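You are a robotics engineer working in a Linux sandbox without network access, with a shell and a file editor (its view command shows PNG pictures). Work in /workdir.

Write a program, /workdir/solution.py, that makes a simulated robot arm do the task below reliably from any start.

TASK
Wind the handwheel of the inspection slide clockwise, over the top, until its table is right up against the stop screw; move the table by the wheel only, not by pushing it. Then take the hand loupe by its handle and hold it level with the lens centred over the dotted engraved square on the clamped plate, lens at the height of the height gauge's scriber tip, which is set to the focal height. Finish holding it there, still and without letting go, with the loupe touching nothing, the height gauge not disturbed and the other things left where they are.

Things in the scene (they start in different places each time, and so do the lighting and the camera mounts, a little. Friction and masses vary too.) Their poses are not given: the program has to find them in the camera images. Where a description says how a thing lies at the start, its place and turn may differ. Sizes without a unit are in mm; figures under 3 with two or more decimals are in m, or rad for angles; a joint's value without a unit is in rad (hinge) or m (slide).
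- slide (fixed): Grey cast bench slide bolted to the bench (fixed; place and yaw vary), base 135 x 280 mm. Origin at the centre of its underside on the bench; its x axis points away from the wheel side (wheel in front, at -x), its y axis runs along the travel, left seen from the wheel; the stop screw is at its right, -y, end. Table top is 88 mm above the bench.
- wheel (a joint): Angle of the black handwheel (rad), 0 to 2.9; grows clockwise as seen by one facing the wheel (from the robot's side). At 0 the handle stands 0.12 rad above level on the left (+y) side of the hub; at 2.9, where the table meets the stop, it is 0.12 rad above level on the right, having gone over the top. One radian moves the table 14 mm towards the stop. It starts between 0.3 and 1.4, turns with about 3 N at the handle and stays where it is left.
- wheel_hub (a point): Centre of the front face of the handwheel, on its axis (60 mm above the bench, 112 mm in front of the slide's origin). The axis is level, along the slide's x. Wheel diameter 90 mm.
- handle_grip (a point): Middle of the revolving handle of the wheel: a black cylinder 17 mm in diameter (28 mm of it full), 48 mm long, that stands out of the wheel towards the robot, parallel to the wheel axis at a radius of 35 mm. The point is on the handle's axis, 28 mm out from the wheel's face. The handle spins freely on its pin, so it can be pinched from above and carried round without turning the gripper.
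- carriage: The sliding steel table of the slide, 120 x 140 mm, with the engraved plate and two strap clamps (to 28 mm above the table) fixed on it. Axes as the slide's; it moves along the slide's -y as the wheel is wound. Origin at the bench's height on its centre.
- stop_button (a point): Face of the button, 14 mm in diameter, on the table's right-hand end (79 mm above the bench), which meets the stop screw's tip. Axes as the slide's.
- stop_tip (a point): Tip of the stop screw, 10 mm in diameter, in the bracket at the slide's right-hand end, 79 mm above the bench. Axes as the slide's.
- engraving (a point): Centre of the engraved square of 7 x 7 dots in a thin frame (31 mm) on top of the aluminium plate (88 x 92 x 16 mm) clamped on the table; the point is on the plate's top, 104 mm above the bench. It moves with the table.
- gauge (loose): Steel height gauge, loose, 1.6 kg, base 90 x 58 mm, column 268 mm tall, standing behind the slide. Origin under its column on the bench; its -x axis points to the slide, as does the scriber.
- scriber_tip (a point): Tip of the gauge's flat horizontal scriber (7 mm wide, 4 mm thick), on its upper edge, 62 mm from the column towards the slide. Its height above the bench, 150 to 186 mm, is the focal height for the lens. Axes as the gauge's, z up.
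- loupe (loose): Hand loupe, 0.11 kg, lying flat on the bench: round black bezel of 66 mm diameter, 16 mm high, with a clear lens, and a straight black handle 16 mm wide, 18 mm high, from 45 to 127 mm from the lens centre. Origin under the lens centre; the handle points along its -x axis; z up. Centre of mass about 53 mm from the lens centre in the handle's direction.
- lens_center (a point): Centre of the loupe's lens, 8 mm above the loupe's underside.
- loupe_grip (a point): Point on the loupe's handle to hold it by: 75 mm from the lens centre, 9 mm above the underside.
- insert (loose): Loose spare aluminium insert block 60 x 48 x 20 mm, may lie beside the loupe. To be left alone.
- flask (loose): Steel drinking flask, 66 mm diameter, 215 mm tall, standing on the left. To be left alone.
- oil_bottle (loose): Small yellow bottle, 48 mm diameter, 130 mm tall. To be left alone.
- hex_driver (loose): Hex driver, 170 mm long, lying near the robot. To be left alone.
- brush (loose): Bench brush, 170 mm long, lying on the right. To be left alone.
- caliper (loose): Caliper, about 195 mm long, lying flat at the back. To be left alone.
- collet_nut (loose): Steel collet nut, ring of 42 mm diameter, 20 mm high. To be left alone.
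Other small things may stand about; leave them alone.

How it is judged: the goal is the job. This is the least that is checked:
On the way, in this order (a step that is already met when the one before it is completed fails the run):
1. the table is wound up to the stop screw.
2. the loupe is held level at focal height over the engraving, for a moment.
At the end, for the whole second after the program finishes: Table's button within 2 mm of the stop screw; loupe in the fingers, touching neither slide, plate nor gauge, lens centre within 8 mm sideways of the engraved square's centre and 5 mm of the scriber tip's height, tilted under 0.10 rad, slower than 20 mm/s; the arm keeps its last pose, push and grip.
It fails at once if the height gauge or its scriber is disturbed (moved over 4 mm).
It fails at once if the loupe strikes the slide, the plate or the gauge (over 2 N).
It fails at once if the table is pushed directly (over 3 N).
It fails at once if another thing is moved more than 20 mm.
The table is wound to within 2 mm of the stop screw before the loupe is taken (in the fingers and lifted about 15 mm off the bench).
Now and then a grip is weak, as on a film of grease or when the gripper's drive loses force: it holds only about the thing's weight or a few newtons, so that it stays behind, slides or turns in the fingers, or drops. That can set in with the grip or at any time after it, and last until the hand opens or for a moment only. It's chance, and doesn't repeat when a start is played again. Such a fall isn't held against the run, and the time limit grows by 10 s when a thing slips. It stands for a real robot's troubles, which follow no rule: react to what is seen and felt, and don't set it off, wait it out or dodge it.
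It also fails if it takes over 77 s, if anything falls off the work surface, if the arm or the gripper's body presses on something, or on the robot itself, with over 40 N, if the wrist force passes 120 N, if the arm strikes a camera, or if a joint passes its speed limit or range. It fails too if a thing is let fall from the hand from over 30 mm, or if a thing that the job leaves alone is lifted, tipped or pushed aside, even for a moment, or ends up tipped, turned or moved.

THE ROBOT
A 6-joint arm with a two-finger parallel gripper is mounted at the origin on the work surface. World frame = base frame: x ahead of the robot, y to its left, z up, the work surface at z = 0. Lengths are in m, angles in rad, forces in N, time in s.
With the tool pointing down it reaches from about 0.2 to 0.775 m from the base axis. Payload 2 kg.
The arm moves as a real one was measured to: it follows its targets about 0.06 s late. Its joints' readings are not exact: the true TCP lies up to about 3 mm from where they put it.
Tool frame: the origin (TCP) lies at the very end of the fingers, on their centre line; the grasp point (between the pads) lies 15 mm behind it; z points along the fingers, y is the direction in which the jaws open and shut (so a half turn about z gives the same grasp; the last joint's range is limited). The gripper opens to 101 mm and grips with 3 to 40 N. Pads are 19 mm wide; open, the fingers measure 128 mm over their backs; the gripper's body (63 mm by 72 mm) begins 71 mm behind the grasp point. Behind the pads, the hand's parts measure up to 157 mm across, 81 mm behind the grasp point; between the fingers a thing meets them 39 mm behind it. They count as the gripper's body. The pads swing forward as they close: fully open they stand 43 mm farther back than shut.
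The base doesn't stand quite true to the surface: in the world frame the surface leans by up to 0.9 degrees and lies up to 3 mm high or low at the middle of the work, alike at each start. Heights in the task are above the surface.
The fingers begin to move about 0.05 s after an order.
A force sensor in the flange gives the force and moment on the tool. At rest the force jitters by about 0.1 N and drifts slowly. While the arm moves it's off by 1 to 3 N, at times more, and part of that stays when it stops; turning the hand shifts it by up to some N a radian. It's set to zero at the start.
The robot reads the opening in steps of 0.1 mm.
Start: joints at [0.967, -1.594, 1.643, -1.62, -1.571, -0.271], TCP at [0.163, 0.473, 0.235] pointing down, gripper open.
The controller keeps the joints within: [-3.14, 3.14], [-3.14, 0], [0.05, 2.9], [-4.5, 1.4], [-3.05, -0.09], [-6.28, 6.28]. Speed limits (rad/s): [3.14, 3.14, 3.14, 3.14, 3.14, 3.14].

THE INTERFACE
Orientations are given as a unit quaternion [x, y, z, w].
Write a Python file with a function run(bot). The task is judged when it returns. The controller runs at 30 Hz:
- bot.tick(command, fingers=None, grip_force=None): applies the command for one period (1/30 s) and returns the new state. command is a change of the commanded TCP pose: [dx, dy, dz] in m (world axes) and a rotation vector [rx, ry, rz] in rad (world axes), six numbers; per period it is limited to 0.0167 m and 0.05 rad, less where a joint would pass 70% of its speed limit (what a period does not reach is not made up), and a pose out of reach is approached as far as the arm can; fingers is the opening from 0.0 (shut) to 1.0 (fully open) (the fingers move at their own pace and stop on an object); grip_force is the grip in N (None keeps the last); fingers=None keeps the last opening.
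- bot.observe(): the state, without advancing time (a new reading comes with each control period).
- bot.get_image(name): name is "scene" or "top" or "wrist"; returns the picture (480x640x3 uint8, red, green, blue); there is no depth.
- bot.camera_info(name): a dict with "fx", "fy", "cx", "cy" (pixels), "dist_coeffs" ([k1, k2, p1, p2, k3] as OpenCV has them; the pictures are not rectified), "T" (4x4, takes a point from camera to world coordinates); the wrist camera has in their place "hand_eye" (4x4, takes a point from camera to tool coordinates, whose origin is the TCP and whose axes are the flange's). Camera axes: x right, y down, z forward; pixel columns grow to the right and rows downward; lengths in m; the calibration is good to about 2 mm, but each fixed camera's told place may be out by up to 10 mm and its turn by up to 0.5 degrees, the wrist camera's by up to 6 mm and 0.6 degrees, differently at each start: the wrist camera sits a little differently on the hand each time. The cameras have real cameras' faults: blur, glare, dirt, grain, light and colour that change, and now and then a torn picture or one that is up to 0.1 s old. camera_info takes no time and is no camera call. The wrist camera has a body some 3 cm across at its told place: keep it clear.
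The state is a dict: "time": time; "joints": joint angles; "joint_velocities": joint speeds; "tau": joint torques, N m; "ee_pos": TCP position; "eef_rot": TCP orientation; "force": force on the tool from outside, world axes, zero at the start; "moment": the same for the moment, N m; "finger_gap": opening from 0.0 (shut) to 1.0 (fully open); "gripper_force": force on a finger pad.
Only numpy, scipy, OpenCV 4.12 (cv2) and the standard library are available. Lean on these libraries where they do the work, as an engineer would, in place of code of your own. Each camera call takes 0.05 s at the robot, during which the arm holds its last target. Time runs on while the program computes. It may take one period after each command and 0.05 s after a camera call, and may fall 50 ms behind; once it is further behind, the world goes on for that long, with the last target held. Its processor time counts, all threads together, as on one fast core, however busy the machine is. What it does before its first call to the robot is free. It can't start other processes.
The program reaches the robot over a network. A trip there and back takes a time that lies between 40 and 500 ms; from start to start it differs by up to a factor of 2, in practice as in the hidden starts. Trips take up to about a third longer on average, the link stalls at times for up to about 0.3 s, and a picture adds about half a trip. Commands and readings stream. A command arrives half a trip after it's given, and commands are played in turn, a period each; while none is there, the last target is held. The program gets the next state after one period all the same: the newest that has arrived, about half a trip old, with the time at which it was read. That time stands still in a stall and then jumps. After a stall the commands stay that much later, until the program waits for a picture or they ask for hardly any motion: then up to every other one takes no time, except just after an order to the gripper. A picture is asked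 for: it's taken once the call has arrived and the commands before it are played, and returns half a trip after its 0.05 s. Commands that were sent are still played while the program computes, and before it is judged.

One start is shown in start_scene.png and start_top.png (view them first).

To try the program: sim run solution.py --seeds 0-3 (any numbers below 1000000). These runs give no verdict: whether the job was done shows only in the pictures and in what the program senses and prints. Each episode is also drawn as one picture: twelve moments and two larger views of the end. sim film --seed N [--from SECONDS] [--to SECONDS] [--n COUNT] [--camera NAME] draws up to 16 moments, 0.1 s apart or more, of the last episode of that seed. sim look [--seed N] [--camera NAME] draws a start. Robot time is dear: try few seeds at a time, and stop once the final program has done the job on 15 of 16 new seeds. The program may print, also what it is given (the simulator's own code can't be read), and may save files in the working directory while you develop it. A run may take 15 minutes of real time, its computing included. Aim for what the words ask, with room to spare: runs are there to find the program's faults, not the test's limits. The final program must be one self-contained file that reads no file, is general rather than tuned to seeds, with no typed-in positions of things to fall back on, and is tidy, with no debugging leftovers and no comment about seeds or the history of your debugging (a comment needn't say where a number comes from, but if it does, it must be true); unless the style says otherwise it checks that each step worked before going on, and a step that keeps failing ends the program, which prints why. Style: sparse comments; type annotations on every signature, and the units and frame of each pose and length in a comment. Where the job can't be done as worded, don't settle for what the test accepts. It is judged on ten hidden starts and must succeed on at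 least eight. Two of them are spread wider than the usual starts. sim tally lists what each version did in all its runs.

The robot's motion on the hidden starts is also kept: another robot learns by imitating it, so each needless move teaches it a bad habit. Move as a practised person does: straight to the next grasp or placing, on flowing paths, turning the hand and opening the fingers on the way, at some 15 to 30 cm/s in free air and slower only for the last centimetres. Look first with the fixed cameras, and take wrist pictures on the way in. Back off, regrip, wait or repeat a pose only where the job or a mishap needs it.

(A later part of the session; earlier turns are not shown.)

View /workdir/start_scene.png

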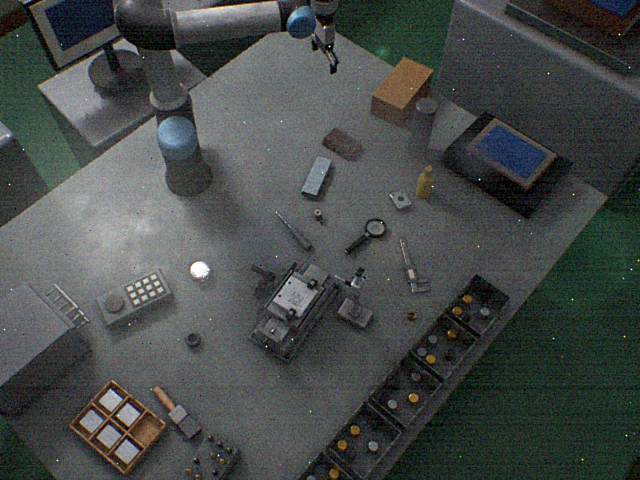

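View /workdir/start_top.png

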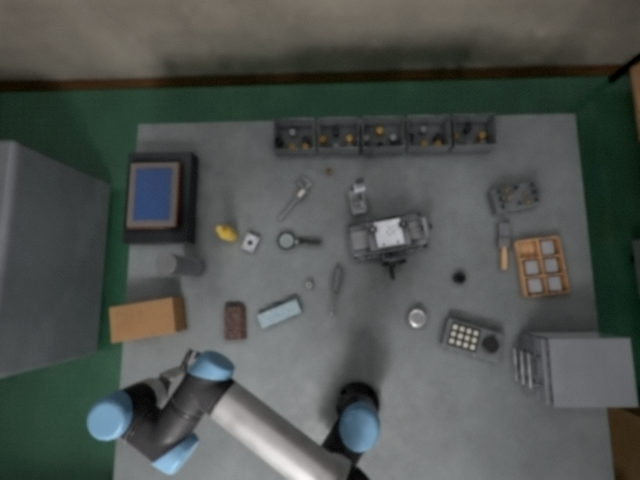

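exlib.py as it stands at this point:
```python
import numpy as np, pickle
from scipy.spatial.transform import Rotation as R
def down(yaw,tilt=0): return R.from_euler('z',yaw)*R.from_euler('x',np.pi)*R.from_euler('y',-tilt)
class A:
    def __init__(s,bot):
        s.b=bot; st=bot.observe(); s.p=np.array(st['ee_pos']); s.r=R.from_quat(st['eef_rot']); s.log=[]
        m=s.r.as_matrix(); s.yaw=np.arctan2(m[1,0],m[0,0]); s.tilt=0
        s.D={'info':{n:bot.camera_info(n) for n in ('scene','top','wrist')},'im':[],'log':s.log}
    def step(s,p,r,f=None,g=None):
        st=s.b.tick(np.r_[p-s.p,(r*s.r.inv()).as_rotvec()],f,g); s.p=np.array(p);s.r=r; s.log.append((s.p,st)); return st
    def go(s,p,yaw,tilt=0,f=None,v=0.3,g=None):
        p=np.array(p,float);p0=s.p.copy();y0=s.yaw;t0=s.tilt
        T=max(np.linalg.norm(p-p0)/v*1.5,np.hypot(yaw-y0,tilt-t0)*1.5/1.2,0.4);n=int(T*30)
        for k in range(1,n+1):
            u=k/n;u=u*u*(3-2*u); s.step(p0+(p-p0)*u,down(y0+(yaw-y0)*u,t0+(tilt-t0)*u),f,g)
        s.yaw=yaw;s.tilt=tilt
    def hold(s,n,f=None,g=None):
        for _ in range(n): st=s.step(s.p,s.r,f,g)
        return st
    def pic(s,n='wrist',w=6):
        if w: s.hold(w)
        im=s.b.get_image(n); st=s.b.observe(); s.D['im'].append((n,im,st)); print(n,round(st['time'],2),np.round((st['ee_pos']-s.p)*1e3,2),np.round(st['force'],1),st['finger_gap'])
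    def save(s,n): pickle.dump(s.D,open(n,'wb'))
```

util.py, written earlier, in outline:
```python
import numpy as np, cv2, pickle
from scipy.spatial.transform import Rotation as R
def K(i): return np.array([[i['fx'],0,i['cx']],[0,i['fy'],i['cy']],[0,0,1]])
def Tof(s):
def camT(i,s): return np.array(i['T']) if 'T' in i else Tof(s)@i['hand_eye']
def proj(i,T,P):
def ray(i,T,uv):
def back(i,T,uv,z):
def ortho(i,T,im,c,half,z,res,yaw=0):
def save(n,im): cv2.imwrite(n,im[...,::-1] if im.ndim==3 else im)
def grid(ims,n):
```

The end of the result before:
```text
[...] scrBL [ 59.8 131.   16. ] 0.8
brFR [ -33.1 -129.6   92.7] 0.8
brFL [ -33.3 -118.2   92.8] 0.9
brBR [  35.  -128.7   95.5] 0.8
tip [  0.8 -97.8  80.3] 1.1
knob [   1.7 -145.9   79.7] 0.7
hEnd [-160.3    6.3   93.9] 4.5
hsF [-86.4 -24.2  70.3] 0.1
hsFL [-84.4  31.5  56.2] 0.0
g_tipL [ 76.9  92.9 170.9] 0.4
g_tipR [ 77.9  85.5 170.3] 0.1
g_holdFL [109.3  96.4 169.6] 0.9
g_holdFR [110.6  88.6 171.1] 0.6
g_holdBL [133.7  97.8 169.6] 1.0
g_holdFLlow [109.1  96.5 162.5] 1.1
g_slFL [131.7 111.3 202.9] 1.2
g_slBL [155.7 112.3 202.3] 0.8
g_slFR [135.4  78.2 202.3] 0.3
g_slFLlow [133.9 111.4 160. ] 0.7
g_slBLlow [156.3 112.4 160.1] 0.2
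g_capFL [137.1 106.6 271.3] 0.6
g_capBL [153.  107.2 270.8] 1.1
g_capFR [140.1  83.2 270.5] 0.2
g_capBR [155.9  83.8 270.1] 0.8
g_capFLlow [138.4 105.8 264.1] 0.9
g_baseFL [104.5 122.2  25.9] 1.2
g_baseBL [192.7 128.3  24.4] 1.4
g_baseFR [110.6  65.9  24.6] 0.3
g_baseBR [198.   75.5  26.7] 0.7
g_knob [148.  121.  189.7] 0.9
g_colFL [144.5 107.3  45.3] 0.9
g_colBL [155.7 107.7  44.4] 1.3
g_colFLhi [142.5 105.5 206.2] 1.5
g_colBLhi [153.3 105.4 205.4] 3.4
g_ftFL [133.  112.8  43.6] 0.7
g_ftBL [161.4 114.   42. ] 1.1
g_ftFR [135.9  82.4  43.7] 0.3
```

```bash
cd /workdir; cat > ex2.py <<'E'
import sys,zlib; sys.path.insert(0,'/workdir')
from exlib import *
import time
def run(bot):
    a=A(bot)
    for n in ('scene','top','wrist'):
        im=bot.get_image(n); a.D['im'].append((n,im,bot.observe()))
    k='%08x'%zlib.crc32(np.array(a.D['info']['top']['T']).tobytes())
    print(k,round(bot.observe()['time'],2),np.round(np.array(a.D['info']['wrist']['hand_eye'])[:3,3],4),a.D['info']['wrist']['fx'],a.D['info']['wrist']['dist_coeffs'],a.D['info']['top']['dist_coeffs'])
    a.save(f'd/s_{k}.pkl')
E
sim run ex2.py --seeds 0-19 > ex2.log; grep -E "^seed .*ran|^    " ex2.log | paste - -
```

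```text
seed 0: ran (1.81 s)	    dc887156 0.47 [ 0.0997  0.0084 -0.1742] 432.1733333333333 [-0.04796  0.06     0.       0.       0.     ] [0. 0. 0. 0. 0.]
seed 1: ran (1.67 s)	    1070bc3b 0.35 [ 0.0997  0.0084 -0.1742] 432.1733333333333 [-0.04796  0.06     0.       0.       0.     ] [0. 0. 0. 0. 0.]
seed 2: ran (1.77 s)	    89711c66 0.44 [ 0.0997  0.0084 -0.1742] 432.1733333333333 [-0.04796  0.06     0.       0.       0.     ] [0. 0. 0. 0. 0.]
seed 3: ran (1.67 s)	    07002a66 0.35 [ 0.0997  0.0084 -0.1742] 432.1733333333333 [-0.04796  0.06     0.       0.       0.     ] [0. 0. 0. 0. 0.]
seed 4: ran (1.66 s)	    5744fa33 0.33 [ 0.0997  0.0084 -0.1742] 432.1733333333333 [-0.04796  0.06     0.       0.       0.     ] [0. 0. 0. 0. 0.]
seed 5: ran (1.99 s)	    76b3bda4 0.65 [ 0.0997  0.0084 -0.1742] 432.1733333333333 [-0.04796  0.06     0.       0.       0.     ] [0. 0. 0. 0. 0.]
seed 6: ran (1.76 s)	    943d2d43 0.42 [ 0.0997  0.0084 -0.1742] 432.1733333333333 [-0.04796  0.06     0.       0.       0.     ] [0. 0. 0. 0. 0.]
seed 7: ran (1.74 s)	    ff98003d 0.41 [ 0.0997  0.0084 -0.1742] 432.1733333333333 [-0.04796  0.06     0.       0.       0.     ] [0. 0. 0. 0. 0.]
seed 8: ran (1.66 s)	    783915f4 0.34 [ 0.0997  0.0084 -0.1742] 432.1733333333333 [-0.04796  0.06     0.       0.       0.     ] [0. 0. 0. 0. 0.]
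seed 9: ran (1.72 s)	    9d77fc0d 0.39 [ 0.0997  0.0084 -0.1742] 432.1733333333333 [-0.04796  0.06     0.       0.       0.     ] [0. 0. 0. 0. 0.]
seed 10: ran (1.65 s)	    7a4f5eab 0.33 [ 0.0997  0.0084 -0.1742] 432.1733333333333 [-0.04796  0.06     0.       0.       0.     ] [0. 0. 0. 0. 0.]
seed 11: ran (1.65 s)	    dd9a7e45 0.33 [ 0.0997  0.0084 -0.1742] 432.1733333333333 [-0.04796  0.06     0.       0.       0.     ] [0. 0. 0. 0. 0.]
seed 12: ran (1.67 s)	    2484f22f 0.34 [ 0.0997  0.0084 -0.1742] 432.1733333333333 [-0.04796  0.06     0.       0.       0.     ] [0. 0. 0. 0. 0.]
seed 13: ran (1.69 s)	    0881ba77 0.37 [ 0.0997  0.0084 -0.1742] 432.1733333333333 [-0.04796  0.06     0.       0.       0.     ] [0. 0. 0. 0. 0.]
seed 14: ran (1.65 s)	    2553f638 0.33 [ 0.0997  0.0084 -0.1742] 432.1733333333333 [-0.04796  0.06     0.       0.       0.     ] [0. 0. 0. 0. 0.]
seed 15: ran (1.66 s)	    a6ad848d 0.33 [ 0.0997  0.0084 -0.1742] 432.1733333333333 [-0.04796  0.06     0.       0.       0.     ] [0. 0. 0. 0. 0.]
seed 16: ran (1.65 s)	    219cbca2 0.33 [ 0.0997  0.0084 -0.1742] 432.1733333333333 [-0.04796  0.06     0.       0.       0.     ] [0. 0. 0. 0. 0.]
seed 17: ran (1.77 s)	    ef15f87c 0.42 [ 0.0997  0.0084 -0.1742] 432.1733333333333 [-0.04796  0.06     0.       0.       0.     ] [0. 0. 0. 0. 0.]
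seed 18: ran (1.66 s)	    5e86ec80 0.34 [ 0.0997  0.0084 -0.1742] 432.1733333333333 [-0.04796  0.06     0.       0.       0.     ] [0. 0. 0. 0. 0.]
seed 19: ran (1.92 s)	    1904cdf5 0.57 [ 0.0997  0.0084 -0.1742] 432.1733333333333 [-0.04796  0.06     0.       0.       0.     ] [0. 0. 0. 0. 0.]
```

```bash
cd /workdir; grep -E "^    [0-9a-f]{8} " ex2.log | awk '{print $1}' > d/keys.txt; cat >> util.py <<'E'
def starts(): return [pickle.load(open(f'd/s_{k.strip()}.pkl','rb')) for k in open('d/keys.txt')]
def stretch(im):
    a,b=np.percentile(im,[0.5,99.7]);return np.clip((im.astype(float)-a)/(b-a)*255,0,255).astype(np.uint8)
E
python3 -c "
from util import *
S=starts()
for c,f in((0,'m.png'),(1,'m2.png')):
  save(f,grid([stretch(ortho(D['info'][D['im'][c][0]],camT(D['info'][D['im'][c][0]],None),D['im'][c][1],(0.55,0.03),0.45,0.03,0.002))[60:400] for D in S],4))
save('m3.png',grid([cv2.resize(D['im'][2][1],None,fx=.6,fy=.6,interpolation=cv2.INTER_AREA) for D in S],5))
"
```

View /workdir/m.png

View /workdir/m2.png

View /workdir/m3.png

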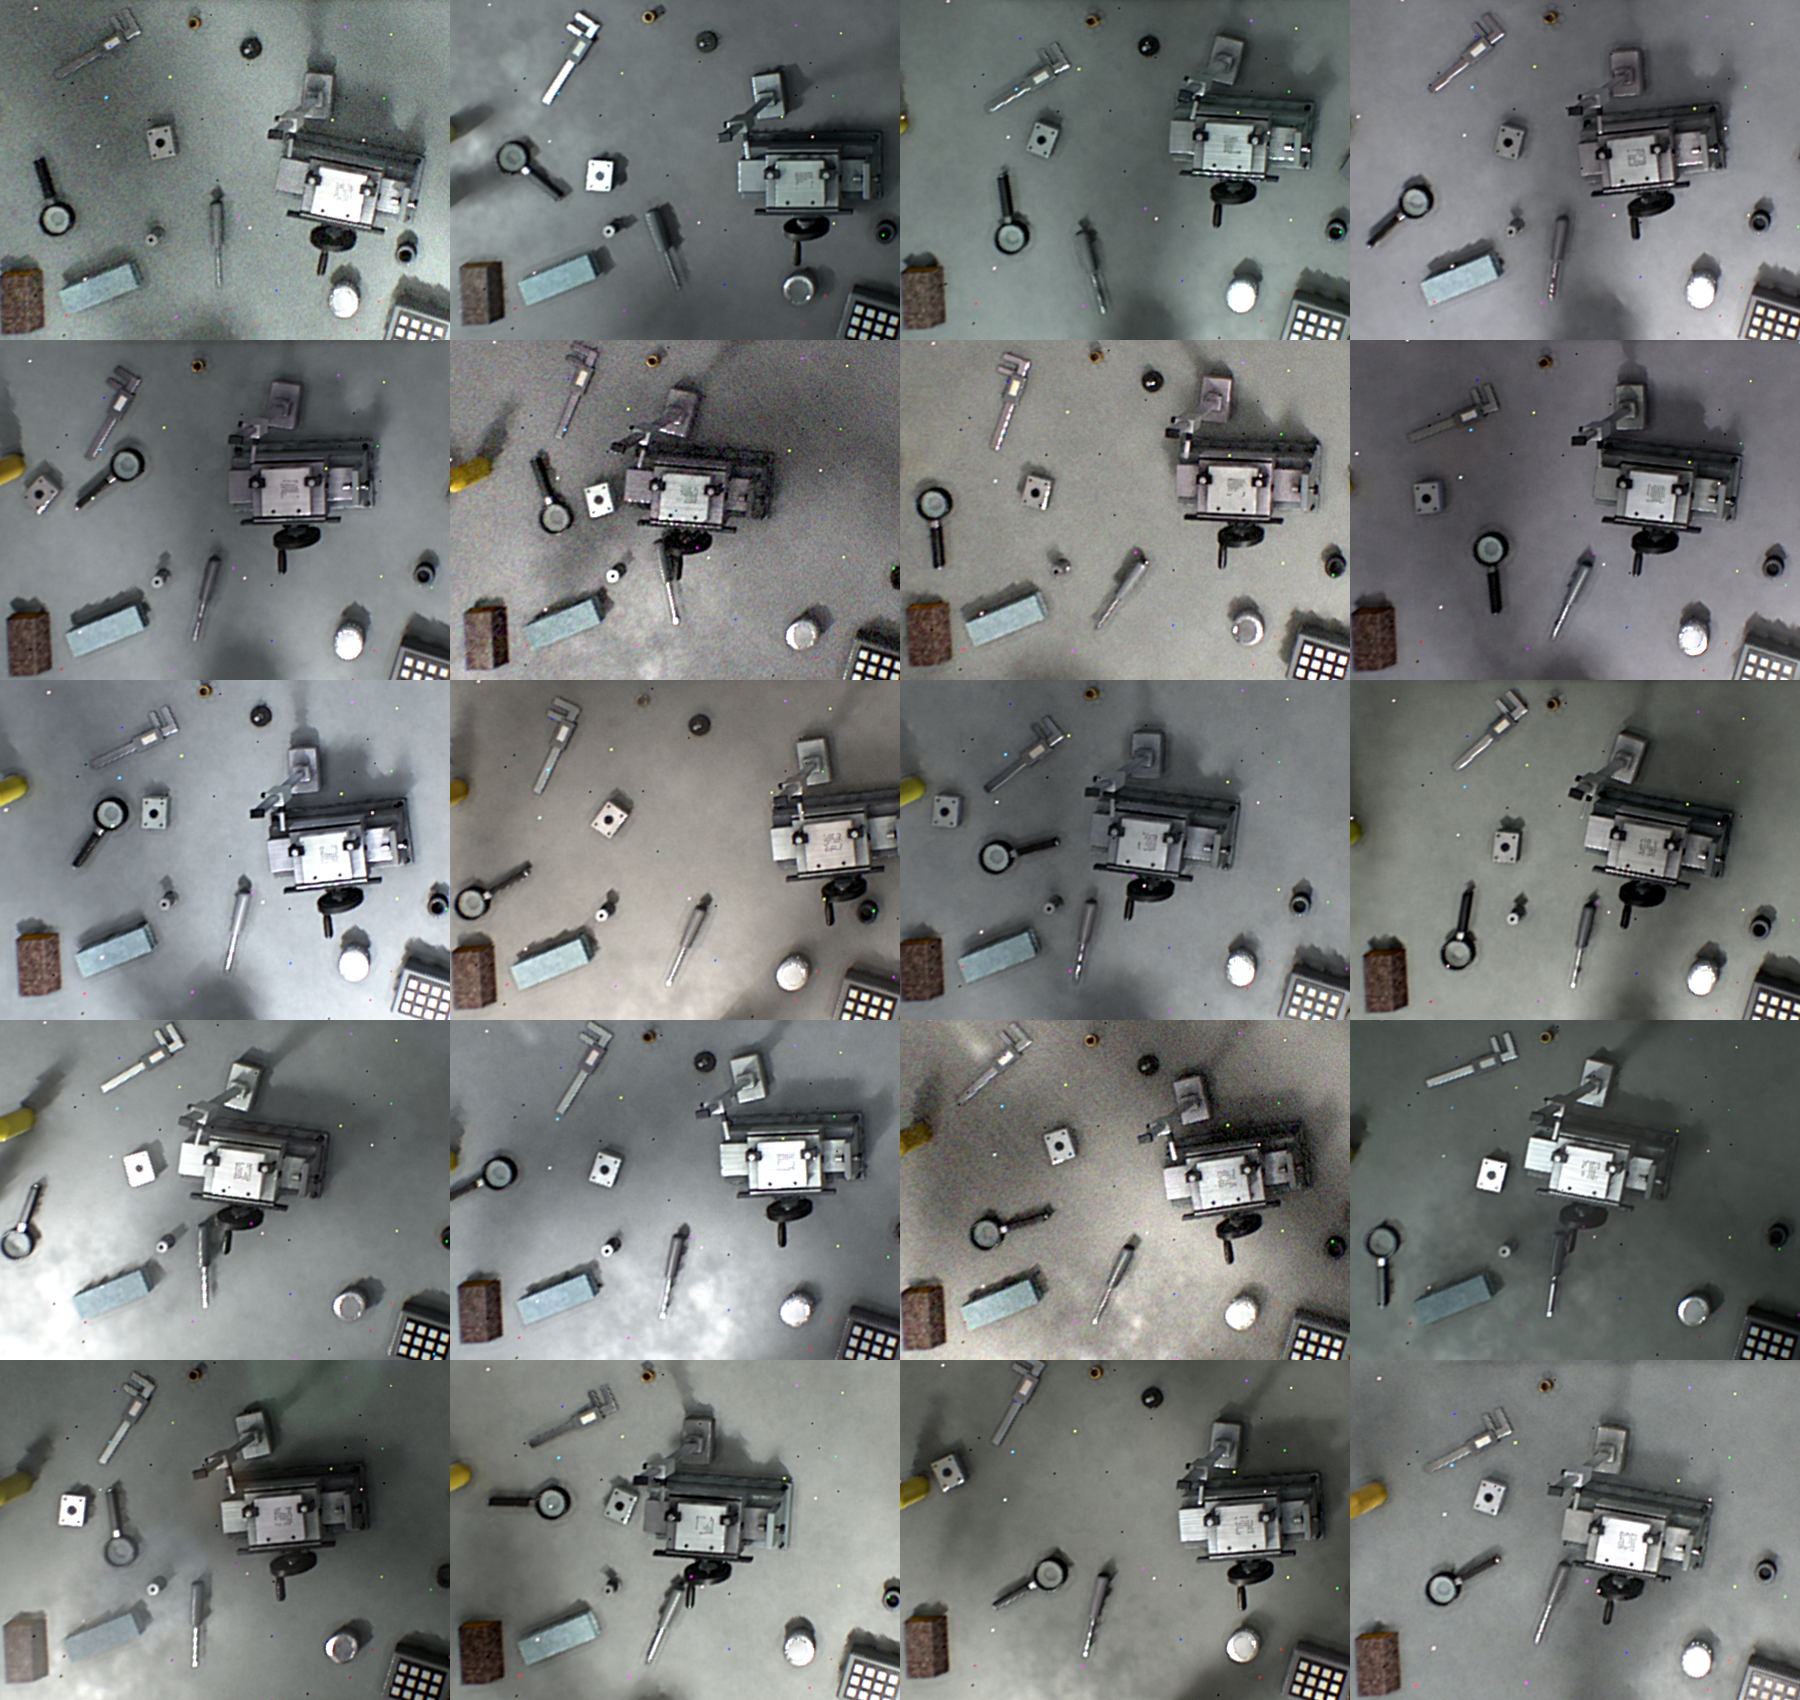

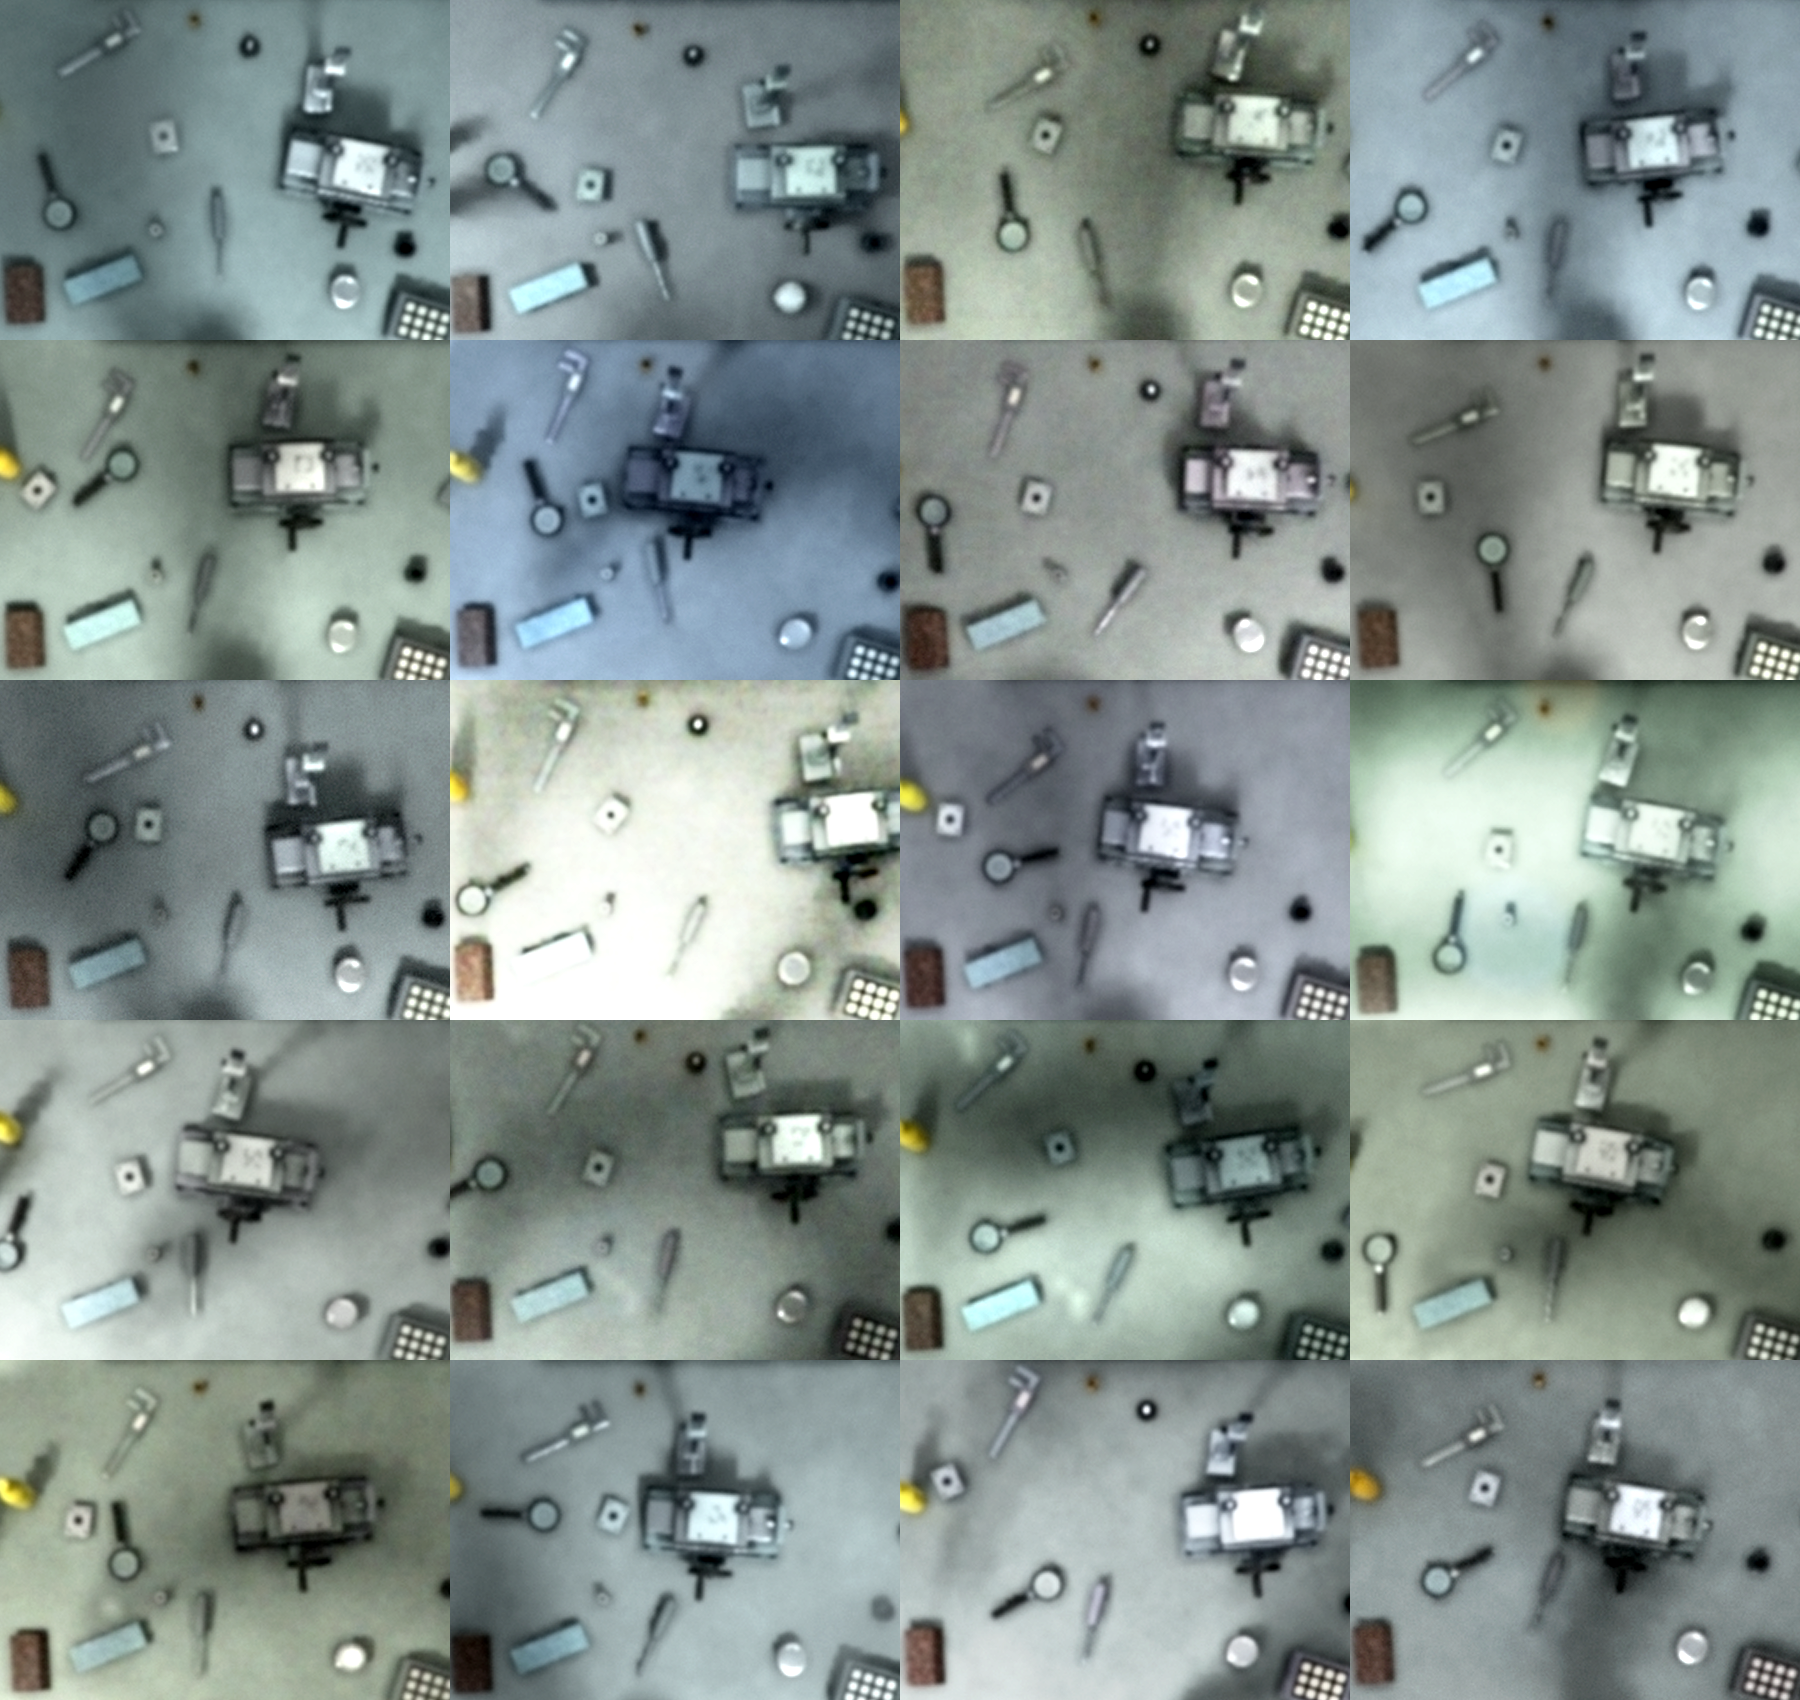

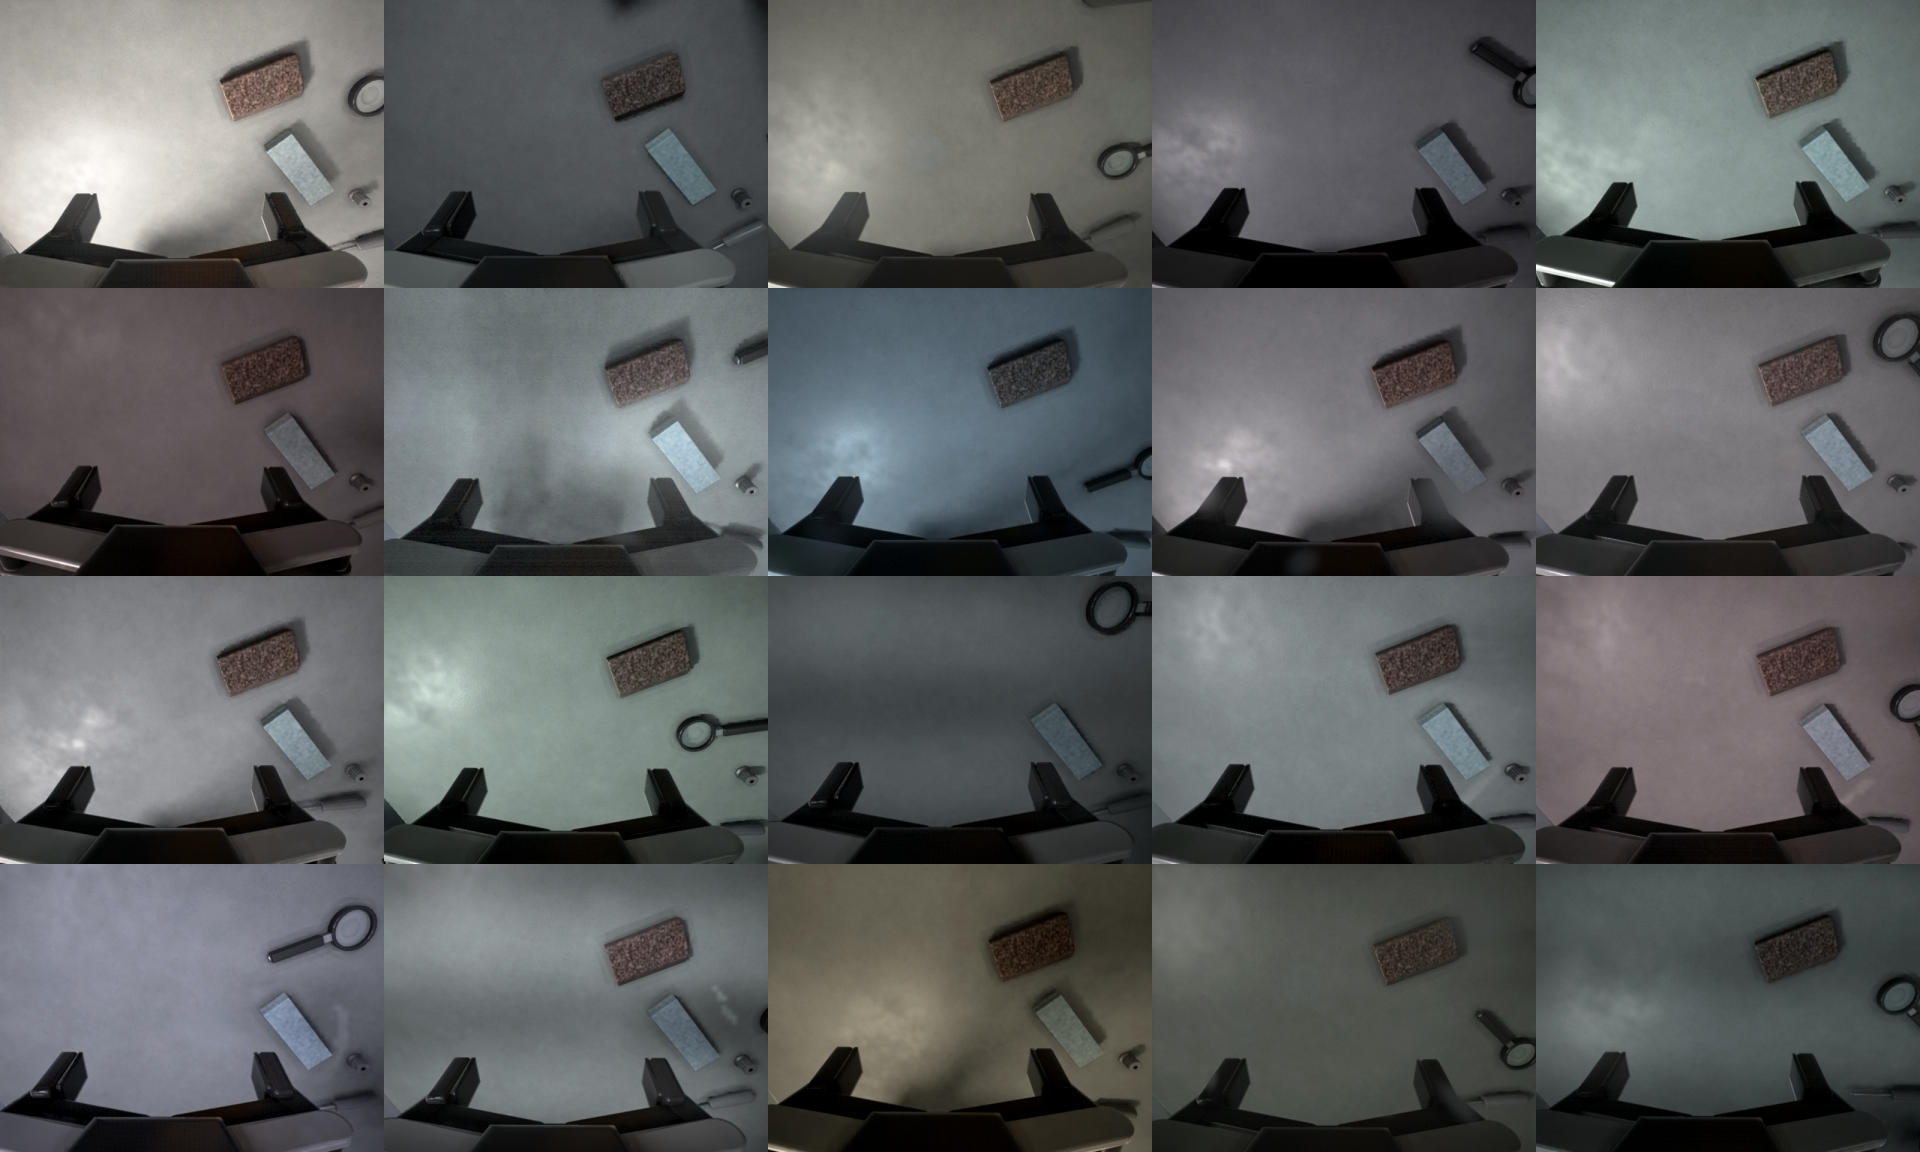

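```bash
cd /workdir; python3 -c "
from util import *
S=starts()
g=lambda im:(255*(im/255.)**.55).astype(np.uint8)
save('m.png',np.vstack([zoom(g(S[k]['im'][2][1]),0,300,640,480,3) for k in (0,13,16)]))
save('m2.png',np.hstack([zoom(stretch(S[k]['im'][2][1]),*b,4) for k,b in ((15,(430,50,640,190)),(11,(430,190,640,330)))]))
"
```

View /workdir/m.png

View /workdir/m2.png

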